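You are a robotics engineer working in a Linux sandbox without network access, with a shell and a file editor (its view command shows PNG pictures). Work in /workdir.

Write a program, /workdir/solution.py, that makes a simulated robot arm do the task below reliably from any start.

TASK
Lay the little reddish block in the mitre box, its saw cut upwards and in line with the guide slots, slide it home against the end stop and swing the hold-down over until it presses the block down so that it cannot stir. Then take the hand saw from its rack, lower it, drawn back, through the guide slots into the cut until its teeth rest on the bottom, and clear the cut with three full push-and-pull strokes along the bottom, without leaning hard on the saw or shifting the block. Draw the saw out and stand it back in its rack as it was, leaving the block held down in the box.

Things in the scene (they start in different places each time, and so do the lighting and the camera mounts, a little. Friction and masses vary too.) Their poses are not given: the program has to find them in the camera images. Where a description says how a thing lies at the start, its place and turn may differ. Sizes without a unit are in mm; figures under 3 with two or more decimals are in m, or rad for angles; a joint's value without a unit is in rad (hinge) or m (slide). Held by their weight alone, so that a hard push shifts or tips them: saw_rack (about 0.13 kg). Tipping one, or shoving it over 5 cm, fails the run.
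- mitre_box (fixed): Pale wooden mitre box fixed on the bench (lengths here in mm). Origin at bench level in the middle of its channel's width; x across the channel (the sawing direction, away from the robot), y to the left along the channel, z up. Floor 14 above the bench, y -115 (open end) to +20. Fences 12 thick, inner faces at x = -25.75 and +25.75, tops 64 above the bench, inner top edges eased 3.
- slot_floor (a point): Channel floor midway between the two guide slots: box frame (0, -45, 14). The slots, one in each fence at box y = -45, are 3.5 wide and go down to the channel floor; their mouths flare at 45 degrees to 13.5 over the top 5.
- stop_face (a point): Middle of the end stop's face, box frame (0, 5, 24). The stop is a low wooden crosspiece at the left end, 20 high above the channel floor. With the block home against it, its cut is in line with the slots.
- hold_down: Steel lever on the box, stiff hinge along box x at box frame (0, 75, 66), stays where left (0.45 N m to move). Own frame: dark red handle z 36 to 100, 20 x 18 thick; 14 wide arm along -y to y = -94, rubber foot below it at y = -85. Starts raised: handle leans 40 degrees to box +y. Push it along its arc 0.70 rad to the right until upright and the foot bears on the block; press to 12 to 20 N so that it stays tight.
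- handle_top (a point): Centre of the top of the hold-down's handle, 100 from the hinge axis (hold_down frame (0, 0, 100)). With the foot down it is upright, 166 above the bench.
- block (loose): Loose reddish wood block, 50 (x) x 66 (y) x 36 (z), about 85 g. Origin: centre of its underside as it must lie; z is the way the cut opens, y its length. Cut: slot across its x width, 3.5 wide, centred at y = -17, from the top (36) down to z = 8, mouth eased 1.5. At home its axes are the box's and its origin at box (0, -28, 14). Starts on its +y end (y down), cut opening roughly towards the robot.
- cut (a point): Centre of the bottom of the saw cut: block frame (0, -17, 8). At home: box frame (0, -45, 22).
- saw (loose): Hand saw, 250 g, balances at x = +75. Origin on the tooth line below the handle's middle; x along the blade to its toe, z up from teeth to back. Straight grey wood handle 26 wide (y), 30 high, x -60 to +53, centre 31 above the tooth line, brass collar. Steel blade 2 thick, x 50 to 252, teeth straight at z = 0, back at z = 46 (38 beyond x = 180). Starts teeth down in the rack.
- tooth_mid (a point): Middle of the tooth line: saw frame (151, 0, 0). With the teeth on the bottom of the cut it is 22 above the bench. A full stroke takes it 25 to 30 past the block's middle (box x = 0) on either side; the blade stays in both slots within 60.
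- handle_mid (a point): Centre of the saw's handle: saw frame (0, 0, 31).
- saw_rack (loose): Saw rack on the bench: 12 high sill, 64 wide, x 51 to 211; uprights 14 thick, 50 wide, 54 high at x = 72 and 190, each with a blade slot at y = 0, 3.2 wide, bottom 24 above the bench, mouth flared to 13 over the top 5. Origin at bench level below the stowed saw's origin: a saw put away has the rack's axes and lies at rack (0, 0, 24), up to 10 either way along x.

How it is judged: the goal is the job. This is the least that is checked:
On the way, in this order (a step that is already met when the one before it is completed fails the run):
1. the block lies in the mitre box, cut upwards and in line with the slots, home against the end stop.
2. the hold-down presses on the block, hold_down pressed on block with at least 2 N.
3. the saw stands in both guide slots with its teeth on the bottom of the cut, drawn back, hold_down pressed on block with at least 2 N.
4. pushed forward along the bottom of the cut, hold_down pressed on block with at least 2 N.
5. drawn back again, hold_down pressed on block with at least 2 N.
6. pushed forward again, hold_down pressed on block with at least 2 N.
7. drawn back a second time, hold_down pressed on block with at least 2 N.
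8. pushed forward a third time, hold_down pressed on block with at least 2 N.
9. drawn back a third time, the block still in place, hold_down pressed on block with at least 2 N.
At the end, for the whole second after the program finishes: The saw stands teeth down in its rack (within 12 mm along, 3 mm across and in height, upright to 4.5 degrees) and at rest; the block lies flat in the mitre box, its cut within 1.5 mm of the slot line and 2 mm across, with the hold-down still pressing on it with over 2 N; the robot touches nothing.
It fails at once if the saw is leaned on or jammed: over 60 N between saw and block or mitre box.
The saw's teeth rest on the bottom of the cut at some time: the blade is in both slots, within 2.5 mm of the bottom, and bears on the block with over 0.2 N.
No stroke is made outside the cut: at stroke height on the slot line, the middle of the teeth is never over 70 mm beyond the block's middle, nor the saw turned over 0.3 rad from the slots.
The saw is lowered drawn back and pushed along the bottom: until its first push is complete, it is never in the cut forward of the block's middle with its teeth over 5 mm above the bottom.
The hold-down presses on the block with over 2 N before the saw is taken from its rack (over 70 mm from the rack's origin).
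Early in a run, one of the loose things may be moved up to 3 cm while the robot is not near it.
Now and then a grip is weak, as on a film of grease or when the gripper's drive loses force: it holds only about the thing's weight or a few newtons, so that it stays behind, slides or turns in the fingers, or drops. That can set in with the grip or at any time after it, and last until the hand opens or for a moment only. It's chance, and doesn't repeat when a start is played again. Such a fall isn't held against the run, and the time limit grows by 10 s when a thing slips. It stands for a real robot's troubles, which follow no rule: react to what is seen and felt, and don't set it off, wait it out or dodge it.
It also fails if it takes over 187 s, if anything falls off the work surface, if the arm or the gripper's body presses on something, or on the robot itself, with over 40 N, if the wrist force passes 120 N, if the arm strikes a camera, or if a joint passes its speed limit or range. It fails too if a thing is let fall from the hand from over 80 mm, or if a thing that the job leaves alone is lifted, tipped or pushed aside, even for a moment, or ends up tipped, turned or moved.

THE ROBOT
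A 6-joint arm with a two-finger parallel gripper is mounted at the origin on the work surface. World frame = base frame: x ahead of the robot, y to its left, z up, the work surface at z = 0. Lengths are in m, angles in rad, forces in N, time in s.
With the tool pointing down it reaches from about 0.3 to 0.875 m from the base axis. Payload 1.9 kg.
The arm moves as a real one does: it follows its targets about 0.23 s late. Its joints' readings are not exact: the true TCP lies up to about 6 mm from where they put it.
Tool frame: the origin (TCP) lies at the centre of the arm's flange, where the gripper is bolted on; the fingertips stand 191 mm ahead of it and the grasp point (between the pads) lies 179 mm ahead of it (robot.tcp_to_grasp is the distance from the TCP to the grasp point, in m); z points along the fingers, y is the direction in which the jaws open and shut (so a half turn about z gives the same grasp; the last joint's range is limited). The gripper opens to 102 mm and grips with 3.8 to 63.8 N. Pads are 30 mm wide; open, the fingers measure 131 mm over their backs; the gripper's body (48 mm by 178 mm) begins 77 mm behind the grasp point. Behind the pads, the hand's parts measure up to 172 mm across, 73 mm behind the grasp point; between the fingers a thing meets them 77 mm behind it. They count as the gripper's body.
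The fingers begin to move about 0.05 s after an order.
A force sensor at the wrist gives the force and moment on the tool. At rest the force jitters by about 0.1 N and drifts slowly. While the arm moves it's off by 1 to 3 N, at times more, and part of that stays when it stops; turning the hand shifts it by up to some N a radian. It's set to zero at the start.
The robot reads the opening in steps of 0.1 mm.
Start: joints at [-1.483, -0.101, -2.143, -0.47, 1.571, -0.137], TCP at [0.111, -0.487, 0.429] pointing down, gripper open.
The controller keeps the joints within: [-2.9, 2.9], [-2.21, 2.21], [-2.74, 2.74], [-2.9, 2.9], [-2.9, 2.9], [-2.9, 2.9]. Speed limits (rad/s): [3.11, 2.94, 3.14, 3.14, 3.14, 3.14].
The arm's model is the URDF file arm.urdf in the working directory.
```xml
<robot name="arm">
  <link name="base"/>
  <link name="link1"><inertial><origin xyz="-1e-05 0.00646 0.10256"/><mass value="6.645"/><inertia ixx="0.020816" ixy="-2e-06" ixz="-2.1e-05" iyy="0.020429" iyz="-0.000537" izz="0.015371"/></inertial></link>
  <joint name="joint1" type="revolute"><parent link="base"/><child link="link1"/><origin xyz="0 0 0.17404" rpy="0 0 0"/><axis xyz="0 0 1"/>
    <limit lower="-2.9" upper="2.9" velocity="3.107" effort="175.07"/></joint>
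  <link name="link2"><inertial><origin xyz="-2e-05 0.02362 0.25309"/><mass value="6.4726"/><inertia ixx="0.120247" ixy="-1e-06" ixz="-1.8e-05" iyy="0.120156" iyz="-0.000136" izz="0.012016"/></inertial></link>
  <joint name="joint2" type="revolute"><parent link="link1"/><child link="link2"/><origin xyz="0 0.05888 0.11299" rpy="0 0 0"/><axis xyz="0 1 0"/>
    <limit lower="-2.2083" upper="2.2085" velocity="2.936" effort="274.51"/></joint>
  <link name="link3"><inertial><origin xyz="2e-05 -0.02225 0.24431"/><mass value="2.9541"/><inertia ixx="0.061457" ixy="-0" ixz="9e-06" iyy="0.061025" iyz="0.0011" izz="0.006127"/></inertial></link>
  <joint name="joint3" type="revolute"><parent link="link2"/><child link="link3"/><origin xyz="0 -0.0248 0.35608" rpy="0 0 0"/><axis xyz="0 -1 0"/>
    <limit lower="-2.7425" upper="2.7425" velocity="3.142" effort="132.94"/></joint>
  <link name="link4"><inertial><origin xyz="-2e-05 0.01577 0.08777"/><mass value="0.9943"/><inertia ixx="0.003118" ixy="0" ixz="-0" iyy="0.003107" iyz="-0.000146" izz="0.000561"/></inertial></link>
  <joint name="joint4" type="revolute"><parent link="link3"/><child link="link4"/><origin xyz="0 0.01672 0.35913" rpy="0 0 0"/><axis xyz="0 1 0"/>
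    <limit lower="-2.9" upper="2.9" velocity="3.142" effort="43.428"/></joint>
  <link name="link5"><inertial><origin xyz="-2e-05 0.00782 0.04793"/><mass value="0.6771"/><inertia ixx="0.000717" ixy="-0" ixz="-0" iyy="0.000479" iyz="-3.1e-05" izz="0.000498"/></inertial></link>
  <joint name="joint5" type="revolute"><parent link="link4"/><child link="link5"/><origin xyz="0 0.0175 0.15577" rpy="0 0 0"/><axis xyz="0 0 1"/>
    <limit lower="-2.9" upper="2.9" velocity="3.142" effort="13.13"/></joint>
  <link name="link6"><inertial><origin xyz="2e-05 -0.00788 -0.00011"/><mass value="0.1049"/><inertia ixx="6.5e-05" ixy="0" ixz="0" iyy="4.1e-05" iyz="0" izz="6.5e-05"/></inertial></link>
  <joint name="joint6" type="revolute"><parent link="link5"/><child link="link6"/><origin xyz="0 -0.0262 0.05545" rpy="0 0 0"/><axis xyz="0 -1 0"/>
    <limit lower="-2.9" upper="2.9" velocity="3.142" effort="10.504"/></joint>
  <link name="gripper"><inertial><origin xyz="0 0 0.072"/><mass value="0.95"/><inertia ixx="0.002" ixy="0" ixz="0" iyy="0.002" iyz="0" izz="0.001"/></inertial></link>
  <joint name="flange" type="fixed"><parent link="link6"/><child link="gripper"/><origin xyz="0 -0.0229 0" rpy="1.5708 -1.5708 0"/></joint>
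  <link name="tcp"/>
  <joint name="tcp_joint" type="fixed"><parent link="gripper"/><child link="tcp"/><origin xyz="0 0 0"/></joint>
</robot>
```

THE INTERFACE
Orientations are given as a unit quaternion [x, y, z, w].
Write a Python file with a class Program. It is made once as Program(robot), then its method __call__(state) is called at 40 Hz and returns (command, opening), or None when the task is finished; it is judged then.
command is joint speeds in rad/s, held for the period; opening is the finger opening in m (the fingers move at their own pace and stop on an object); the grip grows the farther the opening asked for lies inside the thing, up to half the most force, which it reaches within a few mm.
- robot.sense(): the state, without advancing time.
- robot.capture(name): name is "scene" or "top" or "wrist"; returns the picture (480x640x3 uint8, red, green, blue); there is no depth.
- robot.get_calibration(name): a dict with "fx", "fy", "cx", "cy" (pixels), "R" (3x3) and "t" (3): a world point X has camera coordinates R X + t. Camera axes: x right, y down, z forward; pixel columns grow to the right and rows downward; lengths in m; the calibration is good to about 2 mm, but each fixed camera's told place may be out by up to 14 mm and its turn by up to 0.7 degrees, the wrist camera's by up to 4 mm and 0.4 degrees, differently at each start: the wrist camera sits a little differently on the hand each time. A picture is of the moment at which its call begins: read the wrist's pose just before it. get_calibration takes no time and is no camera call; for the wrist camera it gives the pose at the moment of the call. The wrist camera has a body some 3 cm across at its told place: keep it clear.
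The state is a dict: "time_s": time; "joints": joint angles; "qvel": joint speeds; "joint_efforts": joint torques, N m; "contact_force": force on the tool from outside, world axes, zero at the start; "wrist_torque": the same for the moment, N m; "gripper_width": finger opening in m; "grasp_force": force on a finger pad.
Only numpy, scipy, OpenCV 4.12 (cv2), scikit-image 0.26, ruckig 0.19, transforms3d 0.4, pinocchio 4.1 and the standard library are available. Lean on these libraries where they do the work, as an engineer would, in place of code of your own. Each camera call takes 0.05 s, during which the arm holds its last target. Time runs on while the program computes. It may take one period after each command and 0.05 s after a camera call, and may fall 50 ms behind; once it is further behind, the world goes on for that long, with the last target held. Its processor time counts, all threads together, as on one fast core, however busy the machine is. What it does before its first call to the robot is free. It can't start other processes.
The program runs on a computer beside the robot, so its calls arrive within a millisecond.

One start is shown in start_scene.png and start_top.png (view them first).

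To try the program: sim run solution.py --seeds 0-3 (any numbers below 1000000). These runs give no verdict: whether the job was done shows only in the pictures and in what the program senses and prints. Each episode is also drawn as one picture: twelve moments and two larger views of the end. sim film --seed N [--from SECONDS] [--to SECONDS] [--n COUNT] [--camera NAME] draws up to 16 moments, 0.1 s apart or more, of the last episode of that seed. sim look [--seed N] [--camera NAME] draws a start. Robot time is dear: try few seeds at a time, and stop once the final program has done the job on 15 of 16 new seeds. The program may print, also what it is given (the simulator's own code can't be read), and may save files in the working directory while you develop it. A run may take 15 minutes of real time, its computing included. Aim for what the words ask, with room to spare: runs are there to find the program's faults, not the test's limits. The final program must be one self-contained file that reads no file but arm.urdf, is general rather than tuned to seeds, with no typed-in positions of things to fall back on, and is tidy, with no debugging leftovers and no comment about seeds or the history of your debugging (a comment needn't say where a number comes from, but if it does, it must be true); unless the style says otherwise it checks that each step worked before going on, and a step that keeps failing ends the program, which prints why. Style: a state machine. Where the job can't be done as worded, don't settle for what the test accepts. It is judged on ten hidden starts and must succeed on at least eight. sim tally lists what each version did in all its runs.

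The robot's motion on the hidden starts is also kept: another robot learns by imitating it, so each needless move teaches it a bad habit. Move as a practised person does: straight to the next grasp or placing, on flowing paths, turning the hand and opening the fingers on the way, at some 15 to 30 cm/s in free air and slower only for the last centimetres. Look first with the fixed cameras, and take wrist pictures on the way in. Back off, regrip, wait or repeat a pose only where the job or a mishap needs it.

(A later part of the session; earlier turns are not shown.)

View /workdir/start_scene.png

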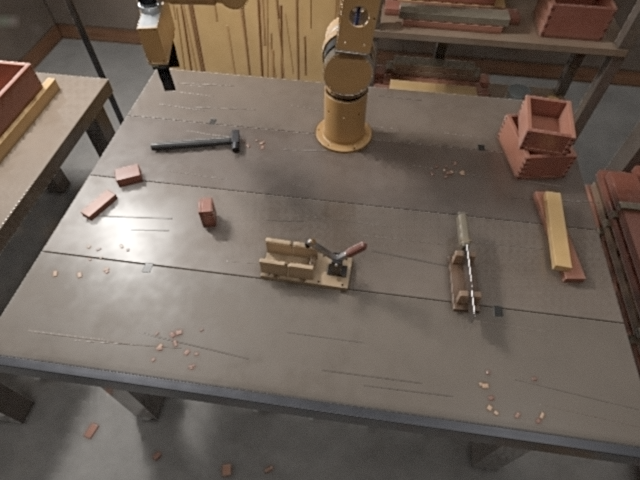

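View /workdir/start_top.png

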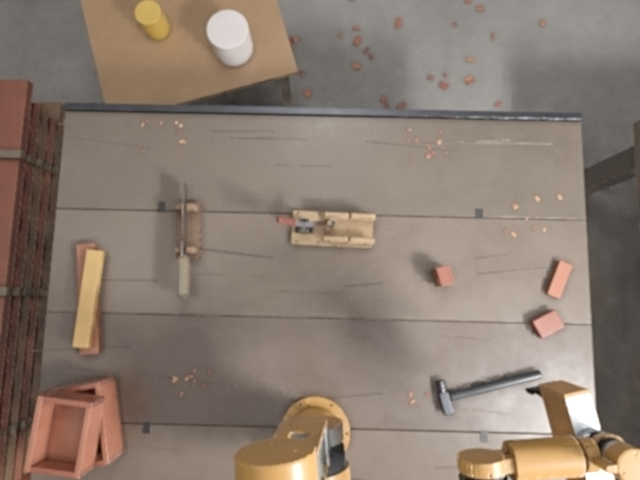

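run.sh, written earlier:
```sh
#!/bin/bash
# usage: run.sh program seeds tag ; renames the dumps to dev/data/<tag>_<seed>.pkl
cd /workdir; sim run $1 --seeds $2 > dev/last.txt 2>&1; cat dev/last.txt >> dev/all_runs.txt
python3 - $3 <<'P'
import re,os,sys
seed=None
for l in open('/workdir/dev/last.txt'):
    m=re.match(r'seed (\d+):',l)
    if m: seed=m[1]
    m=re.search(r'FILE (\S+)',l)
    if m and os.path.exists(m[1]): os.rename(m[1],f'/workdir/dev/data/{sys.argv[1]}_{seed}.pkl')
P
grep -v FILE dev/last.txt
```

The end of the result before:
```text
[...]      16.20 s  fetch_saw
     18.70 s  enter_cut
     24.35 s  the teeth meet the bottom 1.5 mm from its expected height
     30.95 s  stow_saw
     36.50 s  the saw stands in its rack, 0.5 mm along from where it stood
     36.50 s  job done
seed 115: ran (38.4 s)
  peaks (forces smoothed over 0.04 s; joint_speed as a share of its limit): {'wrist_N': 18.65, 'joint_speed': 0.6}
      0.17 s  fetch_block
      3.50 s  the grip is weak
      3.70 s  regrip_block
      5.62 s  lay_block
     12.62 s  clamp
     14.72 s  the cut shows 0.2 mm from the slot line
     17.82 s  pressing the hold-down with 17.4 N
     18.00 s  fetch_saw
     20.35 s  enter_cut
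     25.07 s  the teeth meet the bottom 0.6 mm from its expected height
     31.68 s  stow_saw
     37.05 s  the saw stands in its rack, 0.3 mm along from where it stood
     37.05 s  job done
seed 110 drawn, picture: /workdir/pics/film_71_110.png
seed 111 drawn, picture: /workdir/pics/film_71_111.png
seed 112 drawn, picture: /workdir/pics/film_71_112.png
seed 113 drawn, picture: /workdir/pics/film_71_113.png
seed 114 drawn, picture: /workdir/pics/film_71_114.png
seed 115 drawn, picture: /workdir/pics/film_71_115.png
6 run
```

```bash
cd /workdir && sim film --seed 112 --from 19.3 --to 46.5 --n 16; sim film --seed 112 --from 19.3 --to 49.3 --n 16 --camera wrist; python3 - <<'E'
import cv2,glob,numpy as np
ims=[]
for s in range(100,116):
    im=cv2.imread(sorted(glob.glob(f'/workdir/pics/film_*_{s}.png'))[-1])[675:]
    a=cv2.resize(im[:,180:460],None,fx=.6,fy=.6,interpolation=3);b=cv2.resize(im[130:290,770:990],(371,270),interpolation=2)
    o=np.hstack([a,b]);cv2.putText(o,str(s),(4,22),0,.7,(0,0,255),2);ims.append(o)
cv2.imwrite('/workdir/pics/m.png',np.vstack([np.hstack(ims[i:i+4]) for i in range(0,16,4)]))
E
```

View /workdir/pics/part_8_112.png

View /workdir/pics/part_9_112.png

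View /workdir/pics/film_71_113.png

View /workdir/pics/m.png

View /workdir/pics/part_7_109.png

```text
picture: /workdir/pics/part_8_112.png
picture: /workdir/pics/part_9_112.png
```

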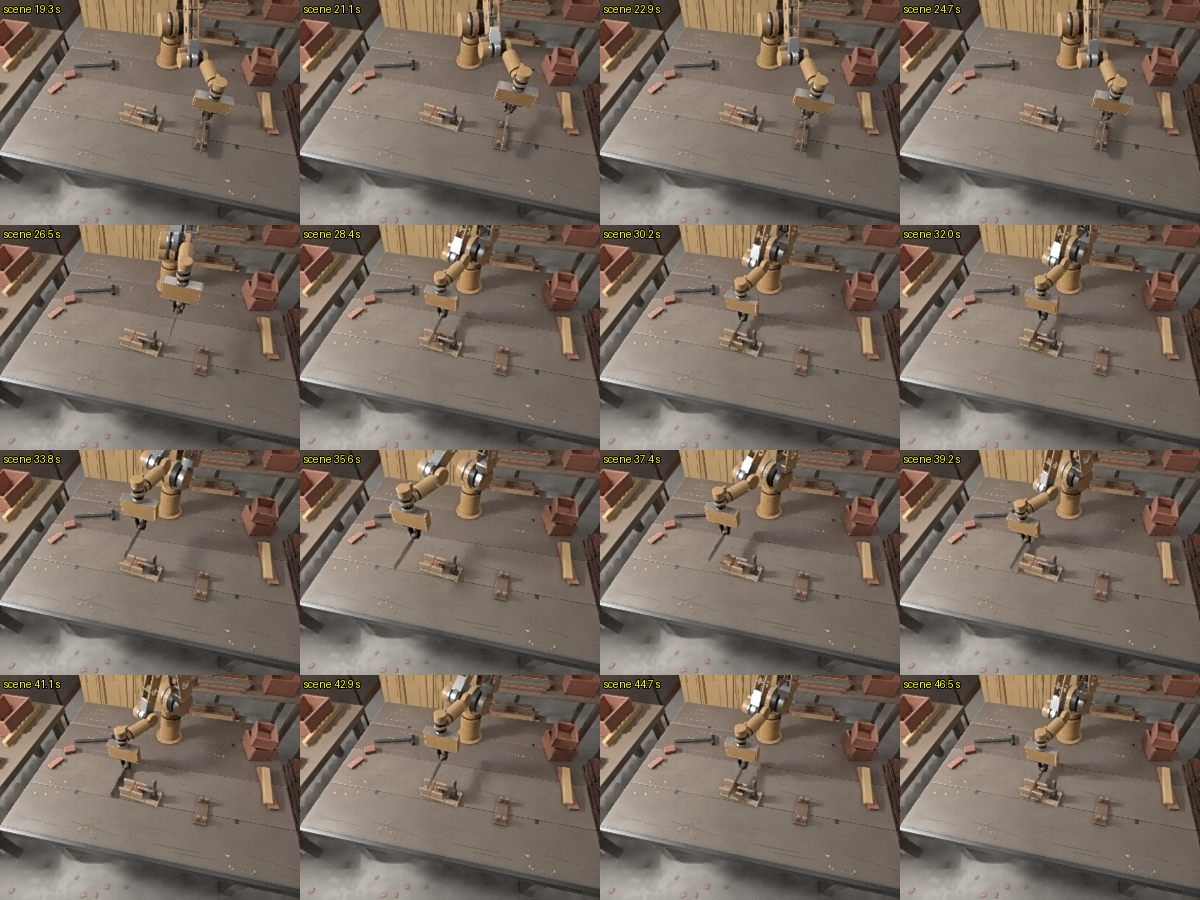

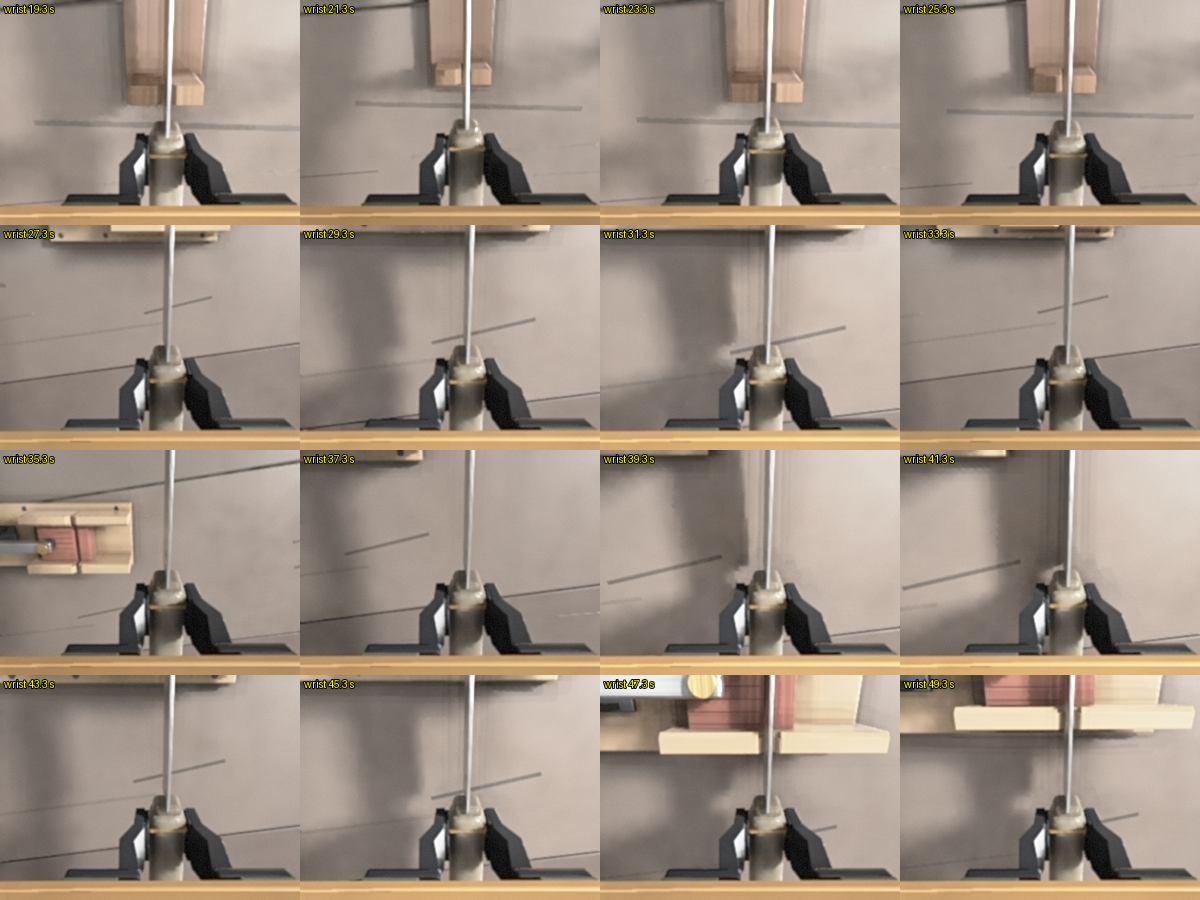

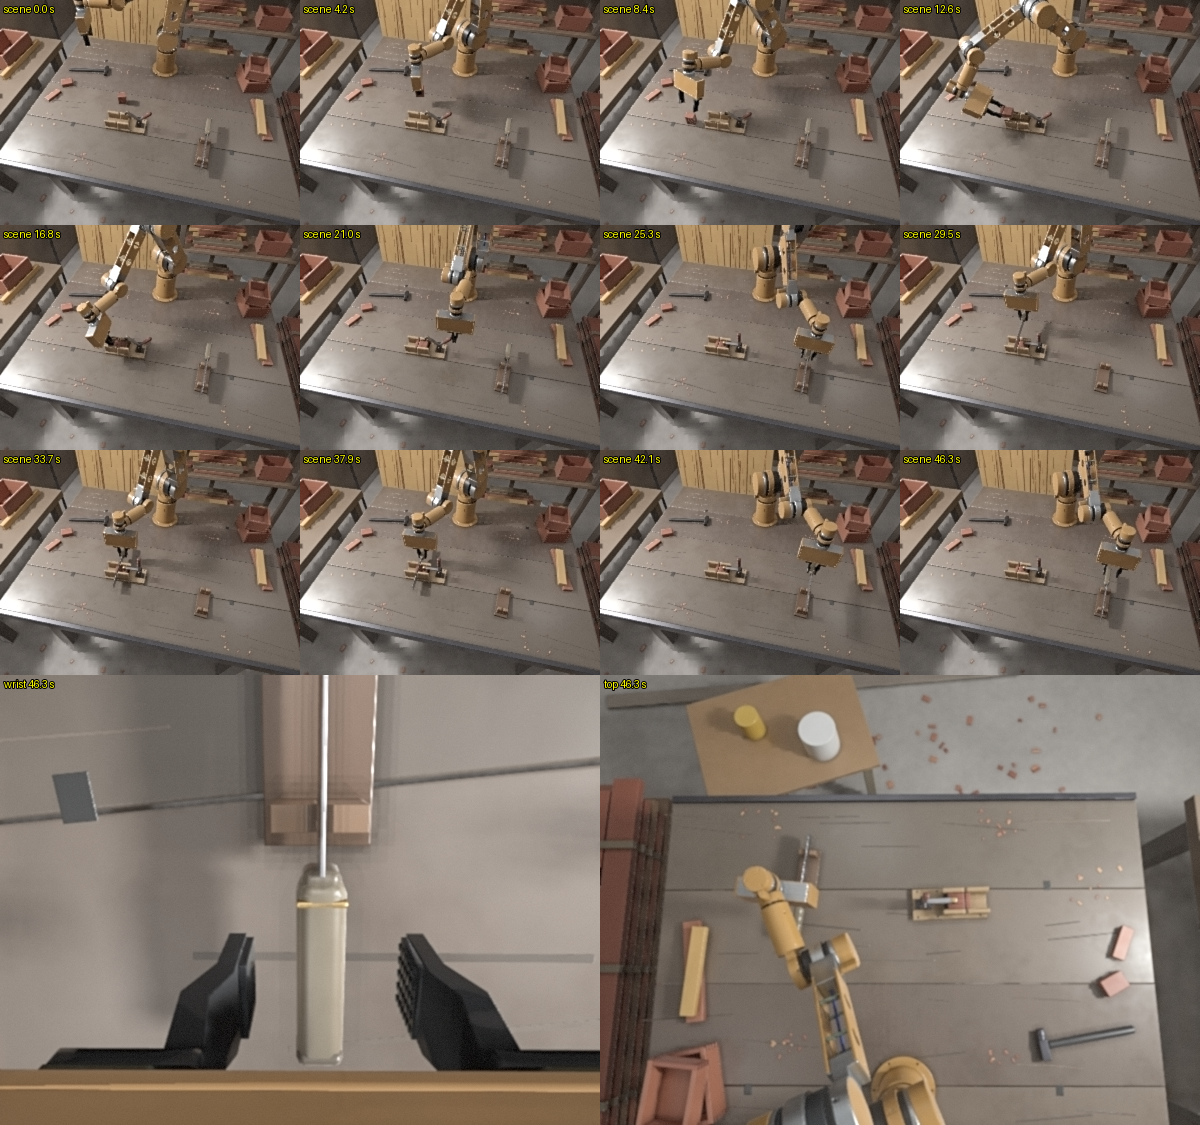

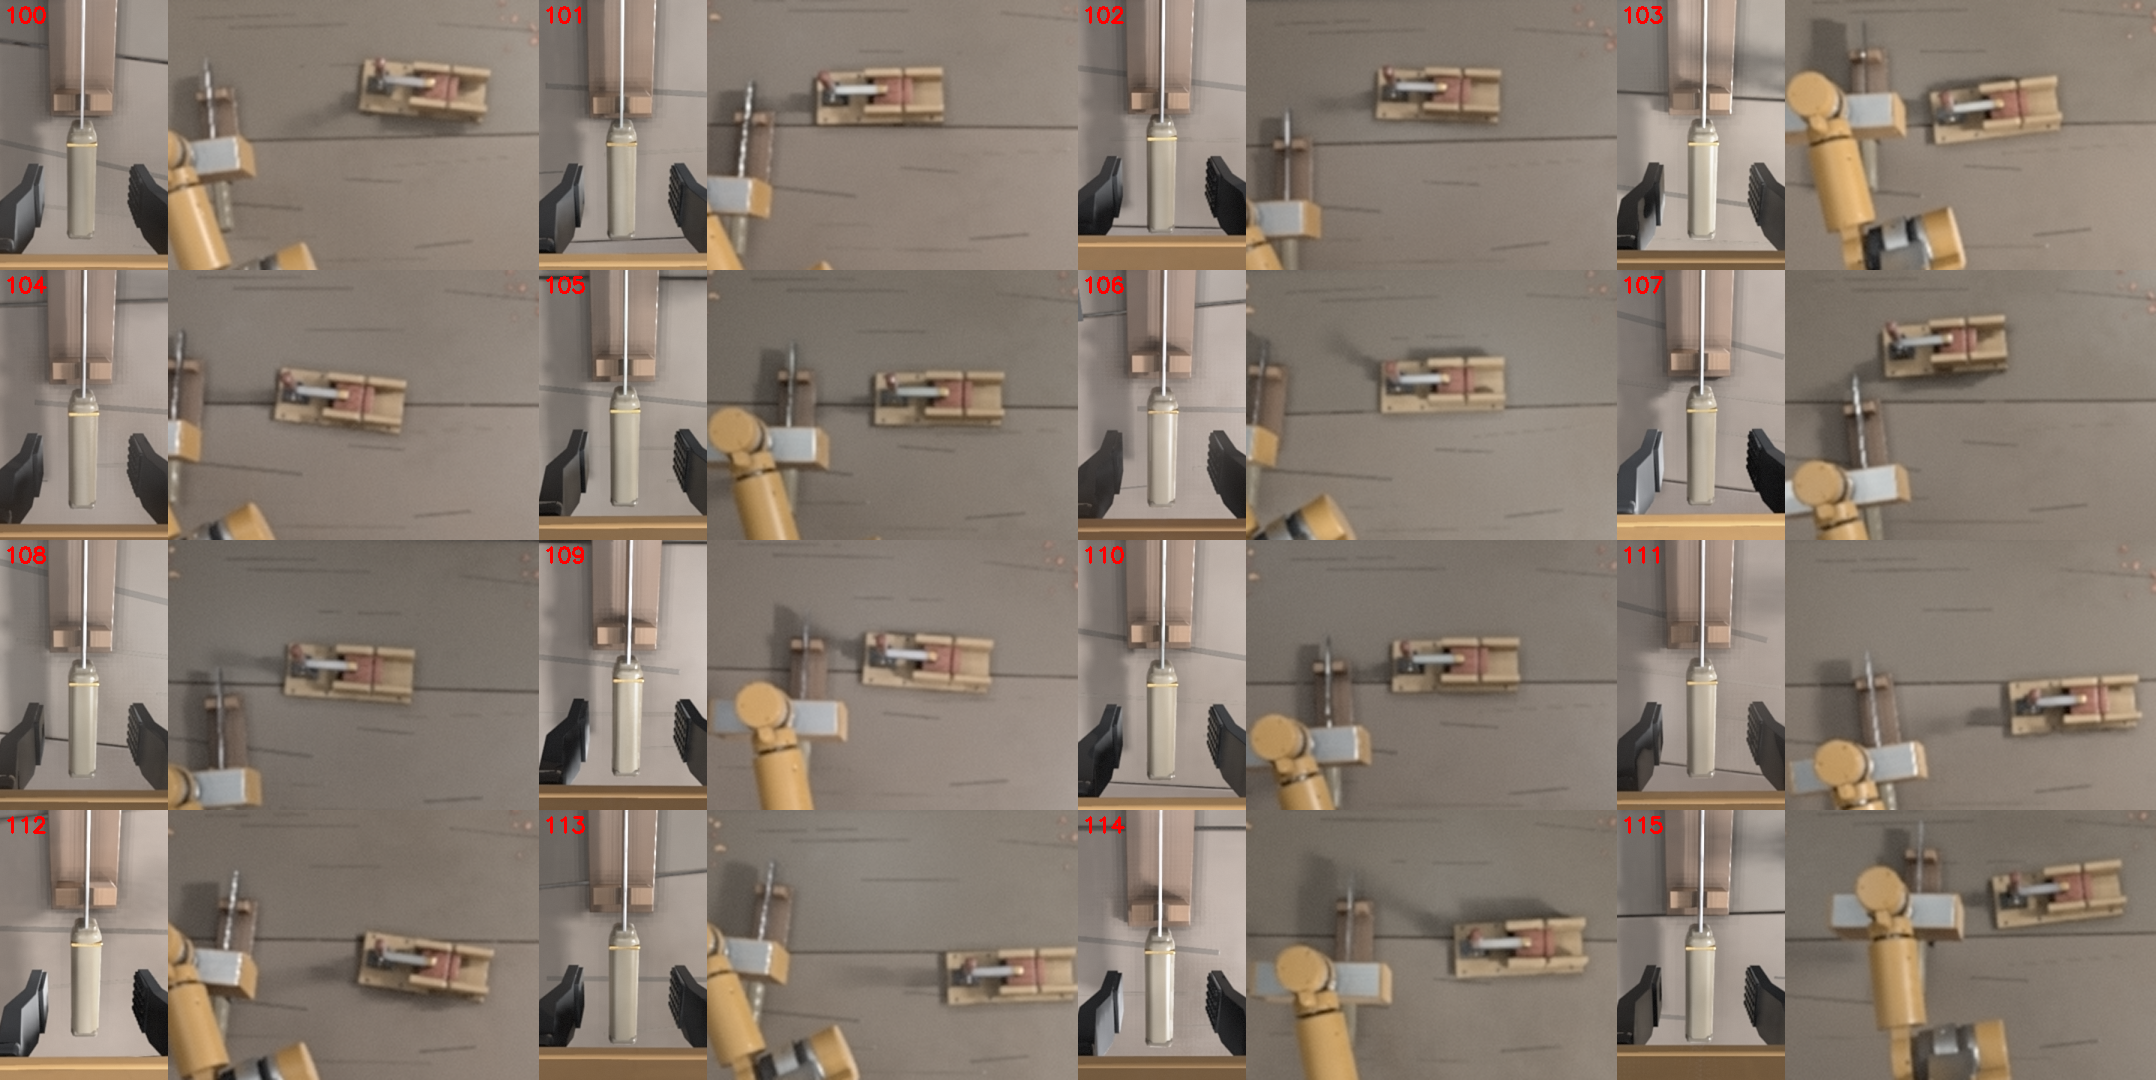

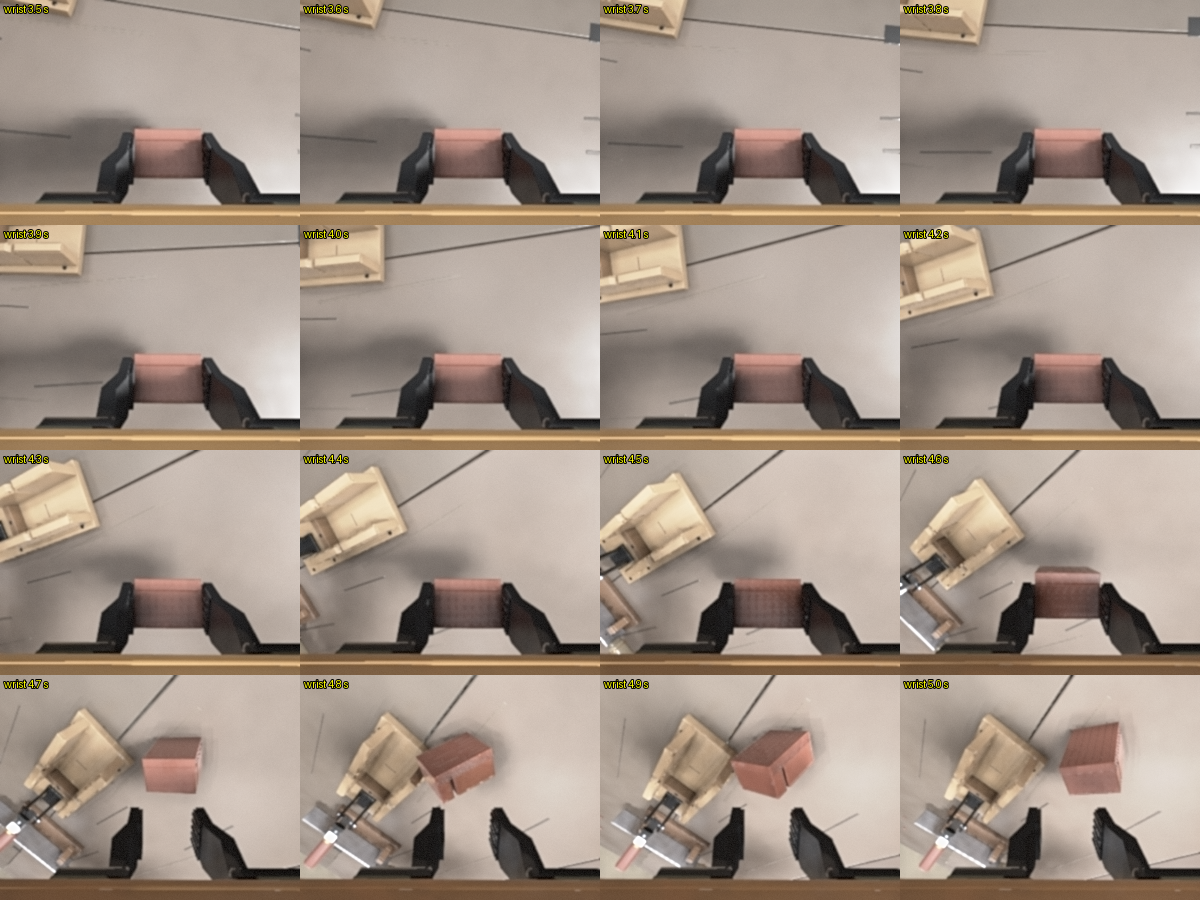

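```bash
cd /workdir && dev/run.sh dev/test.py 107,112 r | grep "seed\|beyond\| s  \|box\|press"; python3 - <<'E'
import pickle,numpy as np,sys
sys.path.insert(0,'dev')
from full import *
np.set_printoptions(precision=1,suppress=True,linewidth=220)
for n in(107,112):
    d=pickle.load(open(f'dev/data/r_{n}.pkl','rb'));R=d['box'][:3,:3]
    t0,t1=[[t for t,s in d['said'] if s==k][-1] for k in('clear_cut','stow_saw')]
    L=[s for s in d['log'] if t0-.4<s['time_s']<t1][::7]
    H=np.array([(inv(d['box'])@s['hand'])[:3,3]*1e3 for s in L]);F=np.array([(s['contact_force']-s['zero'][:3])@R for s in L])
    print(n,'\nx ',H[:,0]+125,'\nz ',H[:,2]-53,'\nFz',F[:,2],'\nFx',F[:,0])
E
```

```text
seed 107: ran (37.75 s)
      0.00 s  survey
      0.17 s  fetch_block
      2.70 s  take_block
      3.67 s  lay_block
           5.50 box        0.65 [689.6  79.7   0.7] [-0.04  0.    3.71]
           6.05 box        0.53 [688.5  79.3   0.8] [-0.03 -0.01  4.43]
           7.92 beyond 1.1
      8.90 s  slide_home
          10.90 beyond 0.9
     11.00 s  clamp
          13.10 box        0.74 [690.2  78.9   0.7] [-0.01  0.    3.95]
     13.10 s  the cut shows 0.3 mm from the slot line
          16.15 beyond -2.2
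     16.25 s  pressing the hold-down with 17.3 N
          16.25 press 17.3 [ 5.062 16.244 -2.919]
     16.40 s  fetch_saw
     19.20 s  enter_cut
          24.65 beyond 2.5
     24.65 s  the teeth meet the bottom 2.5 mm from its expected height
     24.65 s  clear_cut
     31.25 s  stow_saw
          35.55 beyond 0.8
     35.55 s  leave_saw
     36.40 s  the saw stands in its rack, 1.0 mm along from where it stood
     36.40 s  job done
seed 112: ran (38.9 s)
      0.00 s  survey
      0.17 s  fetch_block
      2.58 s  take_block
      3.55 s  lay_block
           5.28 box        0.56 [540.4 -82.1   0.9] [-0.   -0.01 -8.93]
           5.83 box        0.56 [539.1 -84.4   0. ] [-0.04 -0.02 -8.35]
           7.78 beyond 1.5
      8.75 s  slide_home
          10.78 beyond 1.4
     10.88 s  clamp
          13.07 box        0.67 [540.4 -83.6   0.5] [-0.01  0.   -8.32]
     13.07 s  the cut shows 0.9 mm from the slot line
          16.07 beyond -2.5
     16.18 s  pressing the hold-down with 18.0 N
          16.18 press 18.0 [ 0.213 17.107 -0.675]
     16.32 s  fetch_saw
     19.20 s  enter_cut
          25.15 beyond 1.5
     25.15 s  the teeth meet the bottom 1.5 mm from its expected height
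     25.15 s  clear_cut
     31.75 s  stow_saw
          36.70 beyond 1.0
     36.70 s  leave_saw
     37.55 s  the saw stands in its rack, 0.5 mm along from where it stood
     37.55 s  job done
seed 107 drawn, picture: /workdir/pics/film_73_107.png
seed 112 drawn, picture: /workdir/pics/film_73_112.png
107 
x  [-27.9 -27.9 -27.8 -27.7 -24.3 -12.4   4.6  19.8  27.3  28.5  25.6  13.   -4.5 -19.8 -26.8 -27.6 -24.5 -12.8   4.5  20.   27.2  27.9  25.   12.7  -4.5 -19.7 -26.6 -27.5 -24.5 -12.8   4.6  20.   27.2  27.9  25.   12.7
  -4.5 -19.7 -26.6] 
z  [-0.3 -1.4 -2.4 -2.9 -2.6 -2.5 -2.3 -2.1 -1.9 -1.9 -1.6 -1.7 -1.9 -1.9 -1.7 -1.7 -1.6 -2.1 -2.2 -2.1 -1.8 -1.7 -1.5 -1.6 -1.7 -1.7 -1.5 -1.6 -1.6 -2.2 -2.2 -2.1 -1.8 -1.7 -1.5 -1.6 -1.7 -1.7 -1.5] 
Fz [-0.1 -0.1  1.8  4.2  2.9  4.1  5.5  7.3  8.1  8.6  3.4  2.4  1.   0.1  0.1  0.   0.5 -0.4  2.1  5.8  6.6  6.5  2.4  0.9  1.1  0.4 -0.3 -0.2  0.   0.2  2.9  5.7  6.4  6.6  2.8  1.1  0.2  0.2  0.1] 
Fx [ 0.3  0.4 -0.6 -2.2 -1.8 -2.2 -3.1 -3.3 -3.8 -4.1  2.3  1.5  0.8  0.2  0.4  0.4 -0.2 -0.3 -1.2 -2.4 -3.1 -3.   2.   1.6  0.3  0.1  0.3  0.4 -1.1 -0.8 -1.5 -2.1 -3.  -2.7  1.9  1.5 -0.1  0.4  0. ]
112 
x  [-27.7 -27.8 -27.8 -27.6 -24.6 -12.7   4.2  19.5  27.1  28.3  25.6  13.   -4.3 -19.1 -26.4 -27.3 -24.8 -12.9   4.5  19.7  27.4  28.1  25.   12.9  -4.  -19.  -26.4 -27.3 -24.8 -12.8   4.5  19.7  27.3  28.   24.9  12.8
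  -4.  -19.  -26.4] 
z  [ 0.8 -0.4 -1.4 -2.2 -1.9 -1.6 -1.5 -1.3 -1.4 -1.3 -0.8 -1.  -1.  -0.8 -1.  -1.1 -1.5 -1.8 -1.9 -1.8 -1.2 -0.9 -0.7 -1.  -0.9 -0.9 -1.1 -1.3 -1.8 -2.  -2.  -1.8 -1.3 -1.  -0.8 -1.  -0.9 -1.  -1.3] 
Fz [-0.1 -0.2  1.7  5.1  3.6  3.3  7.3  9.3  9.8 10.   1.2  1.2 -1.1 -0.2 -0.1  0.  -0.2 -0.7  3.8  9.8  6.9  2.7  0.8  0.6 -0.5  0.4 -0.3  0.   0.1  0.6  4.2  8.9  6.   3.1  0.7  0.1 -1.2 -0.  -0.1] 
Fx [-0.2  0.2 -1.2 -3.1 -3.1 -3.7 -4.9 -6.5 -6.7 -5.9  2.5  0.9  0.5 -0.2 -0.3  0.2 -2.1 -1.8 -3.1 -5.7 -4.5 -1.1  1.3  0.4  0.1 -0.4 -0.1  0.3 -1.9 -1.5 -3.4 -6.  -3.5 -1.3  1.8  0.7 -0.5  0.2 -0.1]
```

```bash
cd /workdir && md5sum solution.py; sim tally | tail -40; grep -n "#" solution.py | cut -c1-150
```

```text
5442787973d2f79ea1cbb2154d4fe96f  solution.py
versions 1-10: 42 runs
version 11, dev/t_tc.py: 1 runs, on seeds 9; peak wrist force 19 N, highest fall 165 mm, largest shift of a thing to be left alone 0 mm
version 12, dev/t_td.py: 1 runs, on seeds 10; peak wrist force 18 N, highest fall 0 mm, largest shift of a thing to be left alone 0 mm
version 13, dev/t_te.py: 1 runs, on seeds 11; peak wrist force 22 N, highest fall 7 mm, largest shift of a thing to be left alone 0 mm
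version 14, dev/t_tc.py: 1 runs, on seeds 9; peak wrist force 19 N, highest fall 169 mm, largest shift of a thing to be left alone 0 mm
version 15, dev/t_tf.py: 1 runs, on seeds 12; peak wrist force 23 N, highest fall 0 mm, largest shift of a thing to be left alone 0 mm
version 16, dev/test.py: 2 runs, on seeds 30-31; peak wrist force 19 N, highest fall 3 mm, largest shift of a thing to be left alone 0 mm
version 17, dev/test.py: 2 runs, on seeds 30,32; peak wrist force 19 N, highest fall 0 mm, largest shift of a thing to be left alone 0 mm
version 18, dev/test.py: 2 runs, on seeds 30,33; peak wrist force 19 N, highest fall 0 mm, largest shift of a thing to be left alone 0 mm
version 19, dev/t_th.py: 1 runs, on seeds 34; peak wrist force 20 N, highest fall 0 mm, largest shift of a thing to be left alone 0 mm
version 20, dev/t_tg.py: 1 runs, on seeds 35; peak wrist force 24 N, highest fall 12 mm, largest shift of a thing to be left alone 0 mm
version 21, solution.py as it stands: 16 runs, on seeds 100-115; peak wrist force 23 N, highest fall 35 mm, largest shift of a thing to be left alone 0 mm
version 22, dev/test.py: 2 runs, on seeds 107,112; peak wrist force 17 N, highest fall 0 mm, largest shift of a thing to be left alone 0 mm
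28:# ------------------------------------------------------------------ geometry
78:# -------------------------------------------------------------------- models
171:# The hand's frame has the tool's axes and lies at the grasp point.  FINGER is
172:# the one on the +y side with its pad at y = 0; WRIST includes the camera.  All
173:# three are drawn a little oversize.
181:# Edges of the hand that the wrist camera sees, as measured in its pictures.
203:# -------------------------------------------------------------------- vision
280:# How much the tones count towards an edge: colour more than brightness, which shadows share.
347:    # How well each point of the outline fits, at every place in its square.
398:            if norm(gap - lag * rate) < 2 * MM:        # the same thing, and it has not been moved
433:# Freedoms for fit_edges.
454:# The block's frame lies at its centre.  Its ways of resting, with the height of the centre:
589:    return shifts[close][np.argmax((brass + 0.3 * light)[close])]      # glare may whiten its top
592:# -------------------------------------------------------------------- motion
627:    LEAD = 0.10          # seconds of the arm's lag that the command makes up for
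628:    FOLDED = -2.61       # elbow angle beyond which the hand starts to swing wide
704:            if norm(yaw) > 2.5:     # turn the way that the last joint's range allows
734:# ------------------------------------------------------------------- the job
736:DOWN = rot(X * np.pi)                      # hand pointing down, jaws along y, camera towards +x
738:FIRM_GRIP = 24.0                           # a sound grip gives about 32 N on a pad
739:RAISED = 0.70                              # lean of the hold-down's handle at the start
740:BLOCK_HOME = pose(mm(0, -28, 32))          # places of the block are in the box's frame
741:BLOCK_LAID = pose(mm(0, -108.5, 32))       # at the open end, with the fingers just outside the fences
742:SPARE_PLACE = mm(0, -215, 0)               # where a block that lies wrong is turned over
743:SAW_HOLD = mm(26, 0, 31)                   # the front of the handle, close to the saw's balance
746:BALANCED = 56 * MM                         # pushed so far, the saw stands in the cut unheld
789:    MOST_FAILURES, MOST_VISITS = 4, 10      # per state
800:        self.not_clutter = {}                          # per fixed camera: where nothing else is red
801:        self.box = self.block = self.rack = None       # poses, as far as they are known
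803:        self.block_grip = self.saw_grip = None         # the hand in their frames
804:        self.saw_offset = 0.0                          # where along its rack the saw stood
805:        self.holding = self.held = None                # the shape in the hand and its pose there
807:        self.toe_up = False                            # whether a slipped saw may have turned toe up
858:    # Senses
975:    # Moves
1042:            if held_up > (20 if give and ahead > 6 * MM else 0):       # a chamfer gets time to guide
1057:    # Choosing grips
1110:    # States of the job
1200:        self.rack = shifted(self.rack, (self.box - rough)[:3, 3])      # the top camera was out by as much
1215:        if not self.block_in_channel(self.look(), -np.inf):            # the palm may hide the cut from here
1433:    # States after a mishap
1500:            side = unit(block[:3, 0 if abs(block[2, 0]) < 0.7 else 2] * (1, 1, 0))   # the cut shows in the sides
1531:        hanging = 0.25 if shift is None or shift > 3 * MM else 0.11      # the toe, at most, below the hand
1551:            in_cut = False          # the first push must go along the bottom
```

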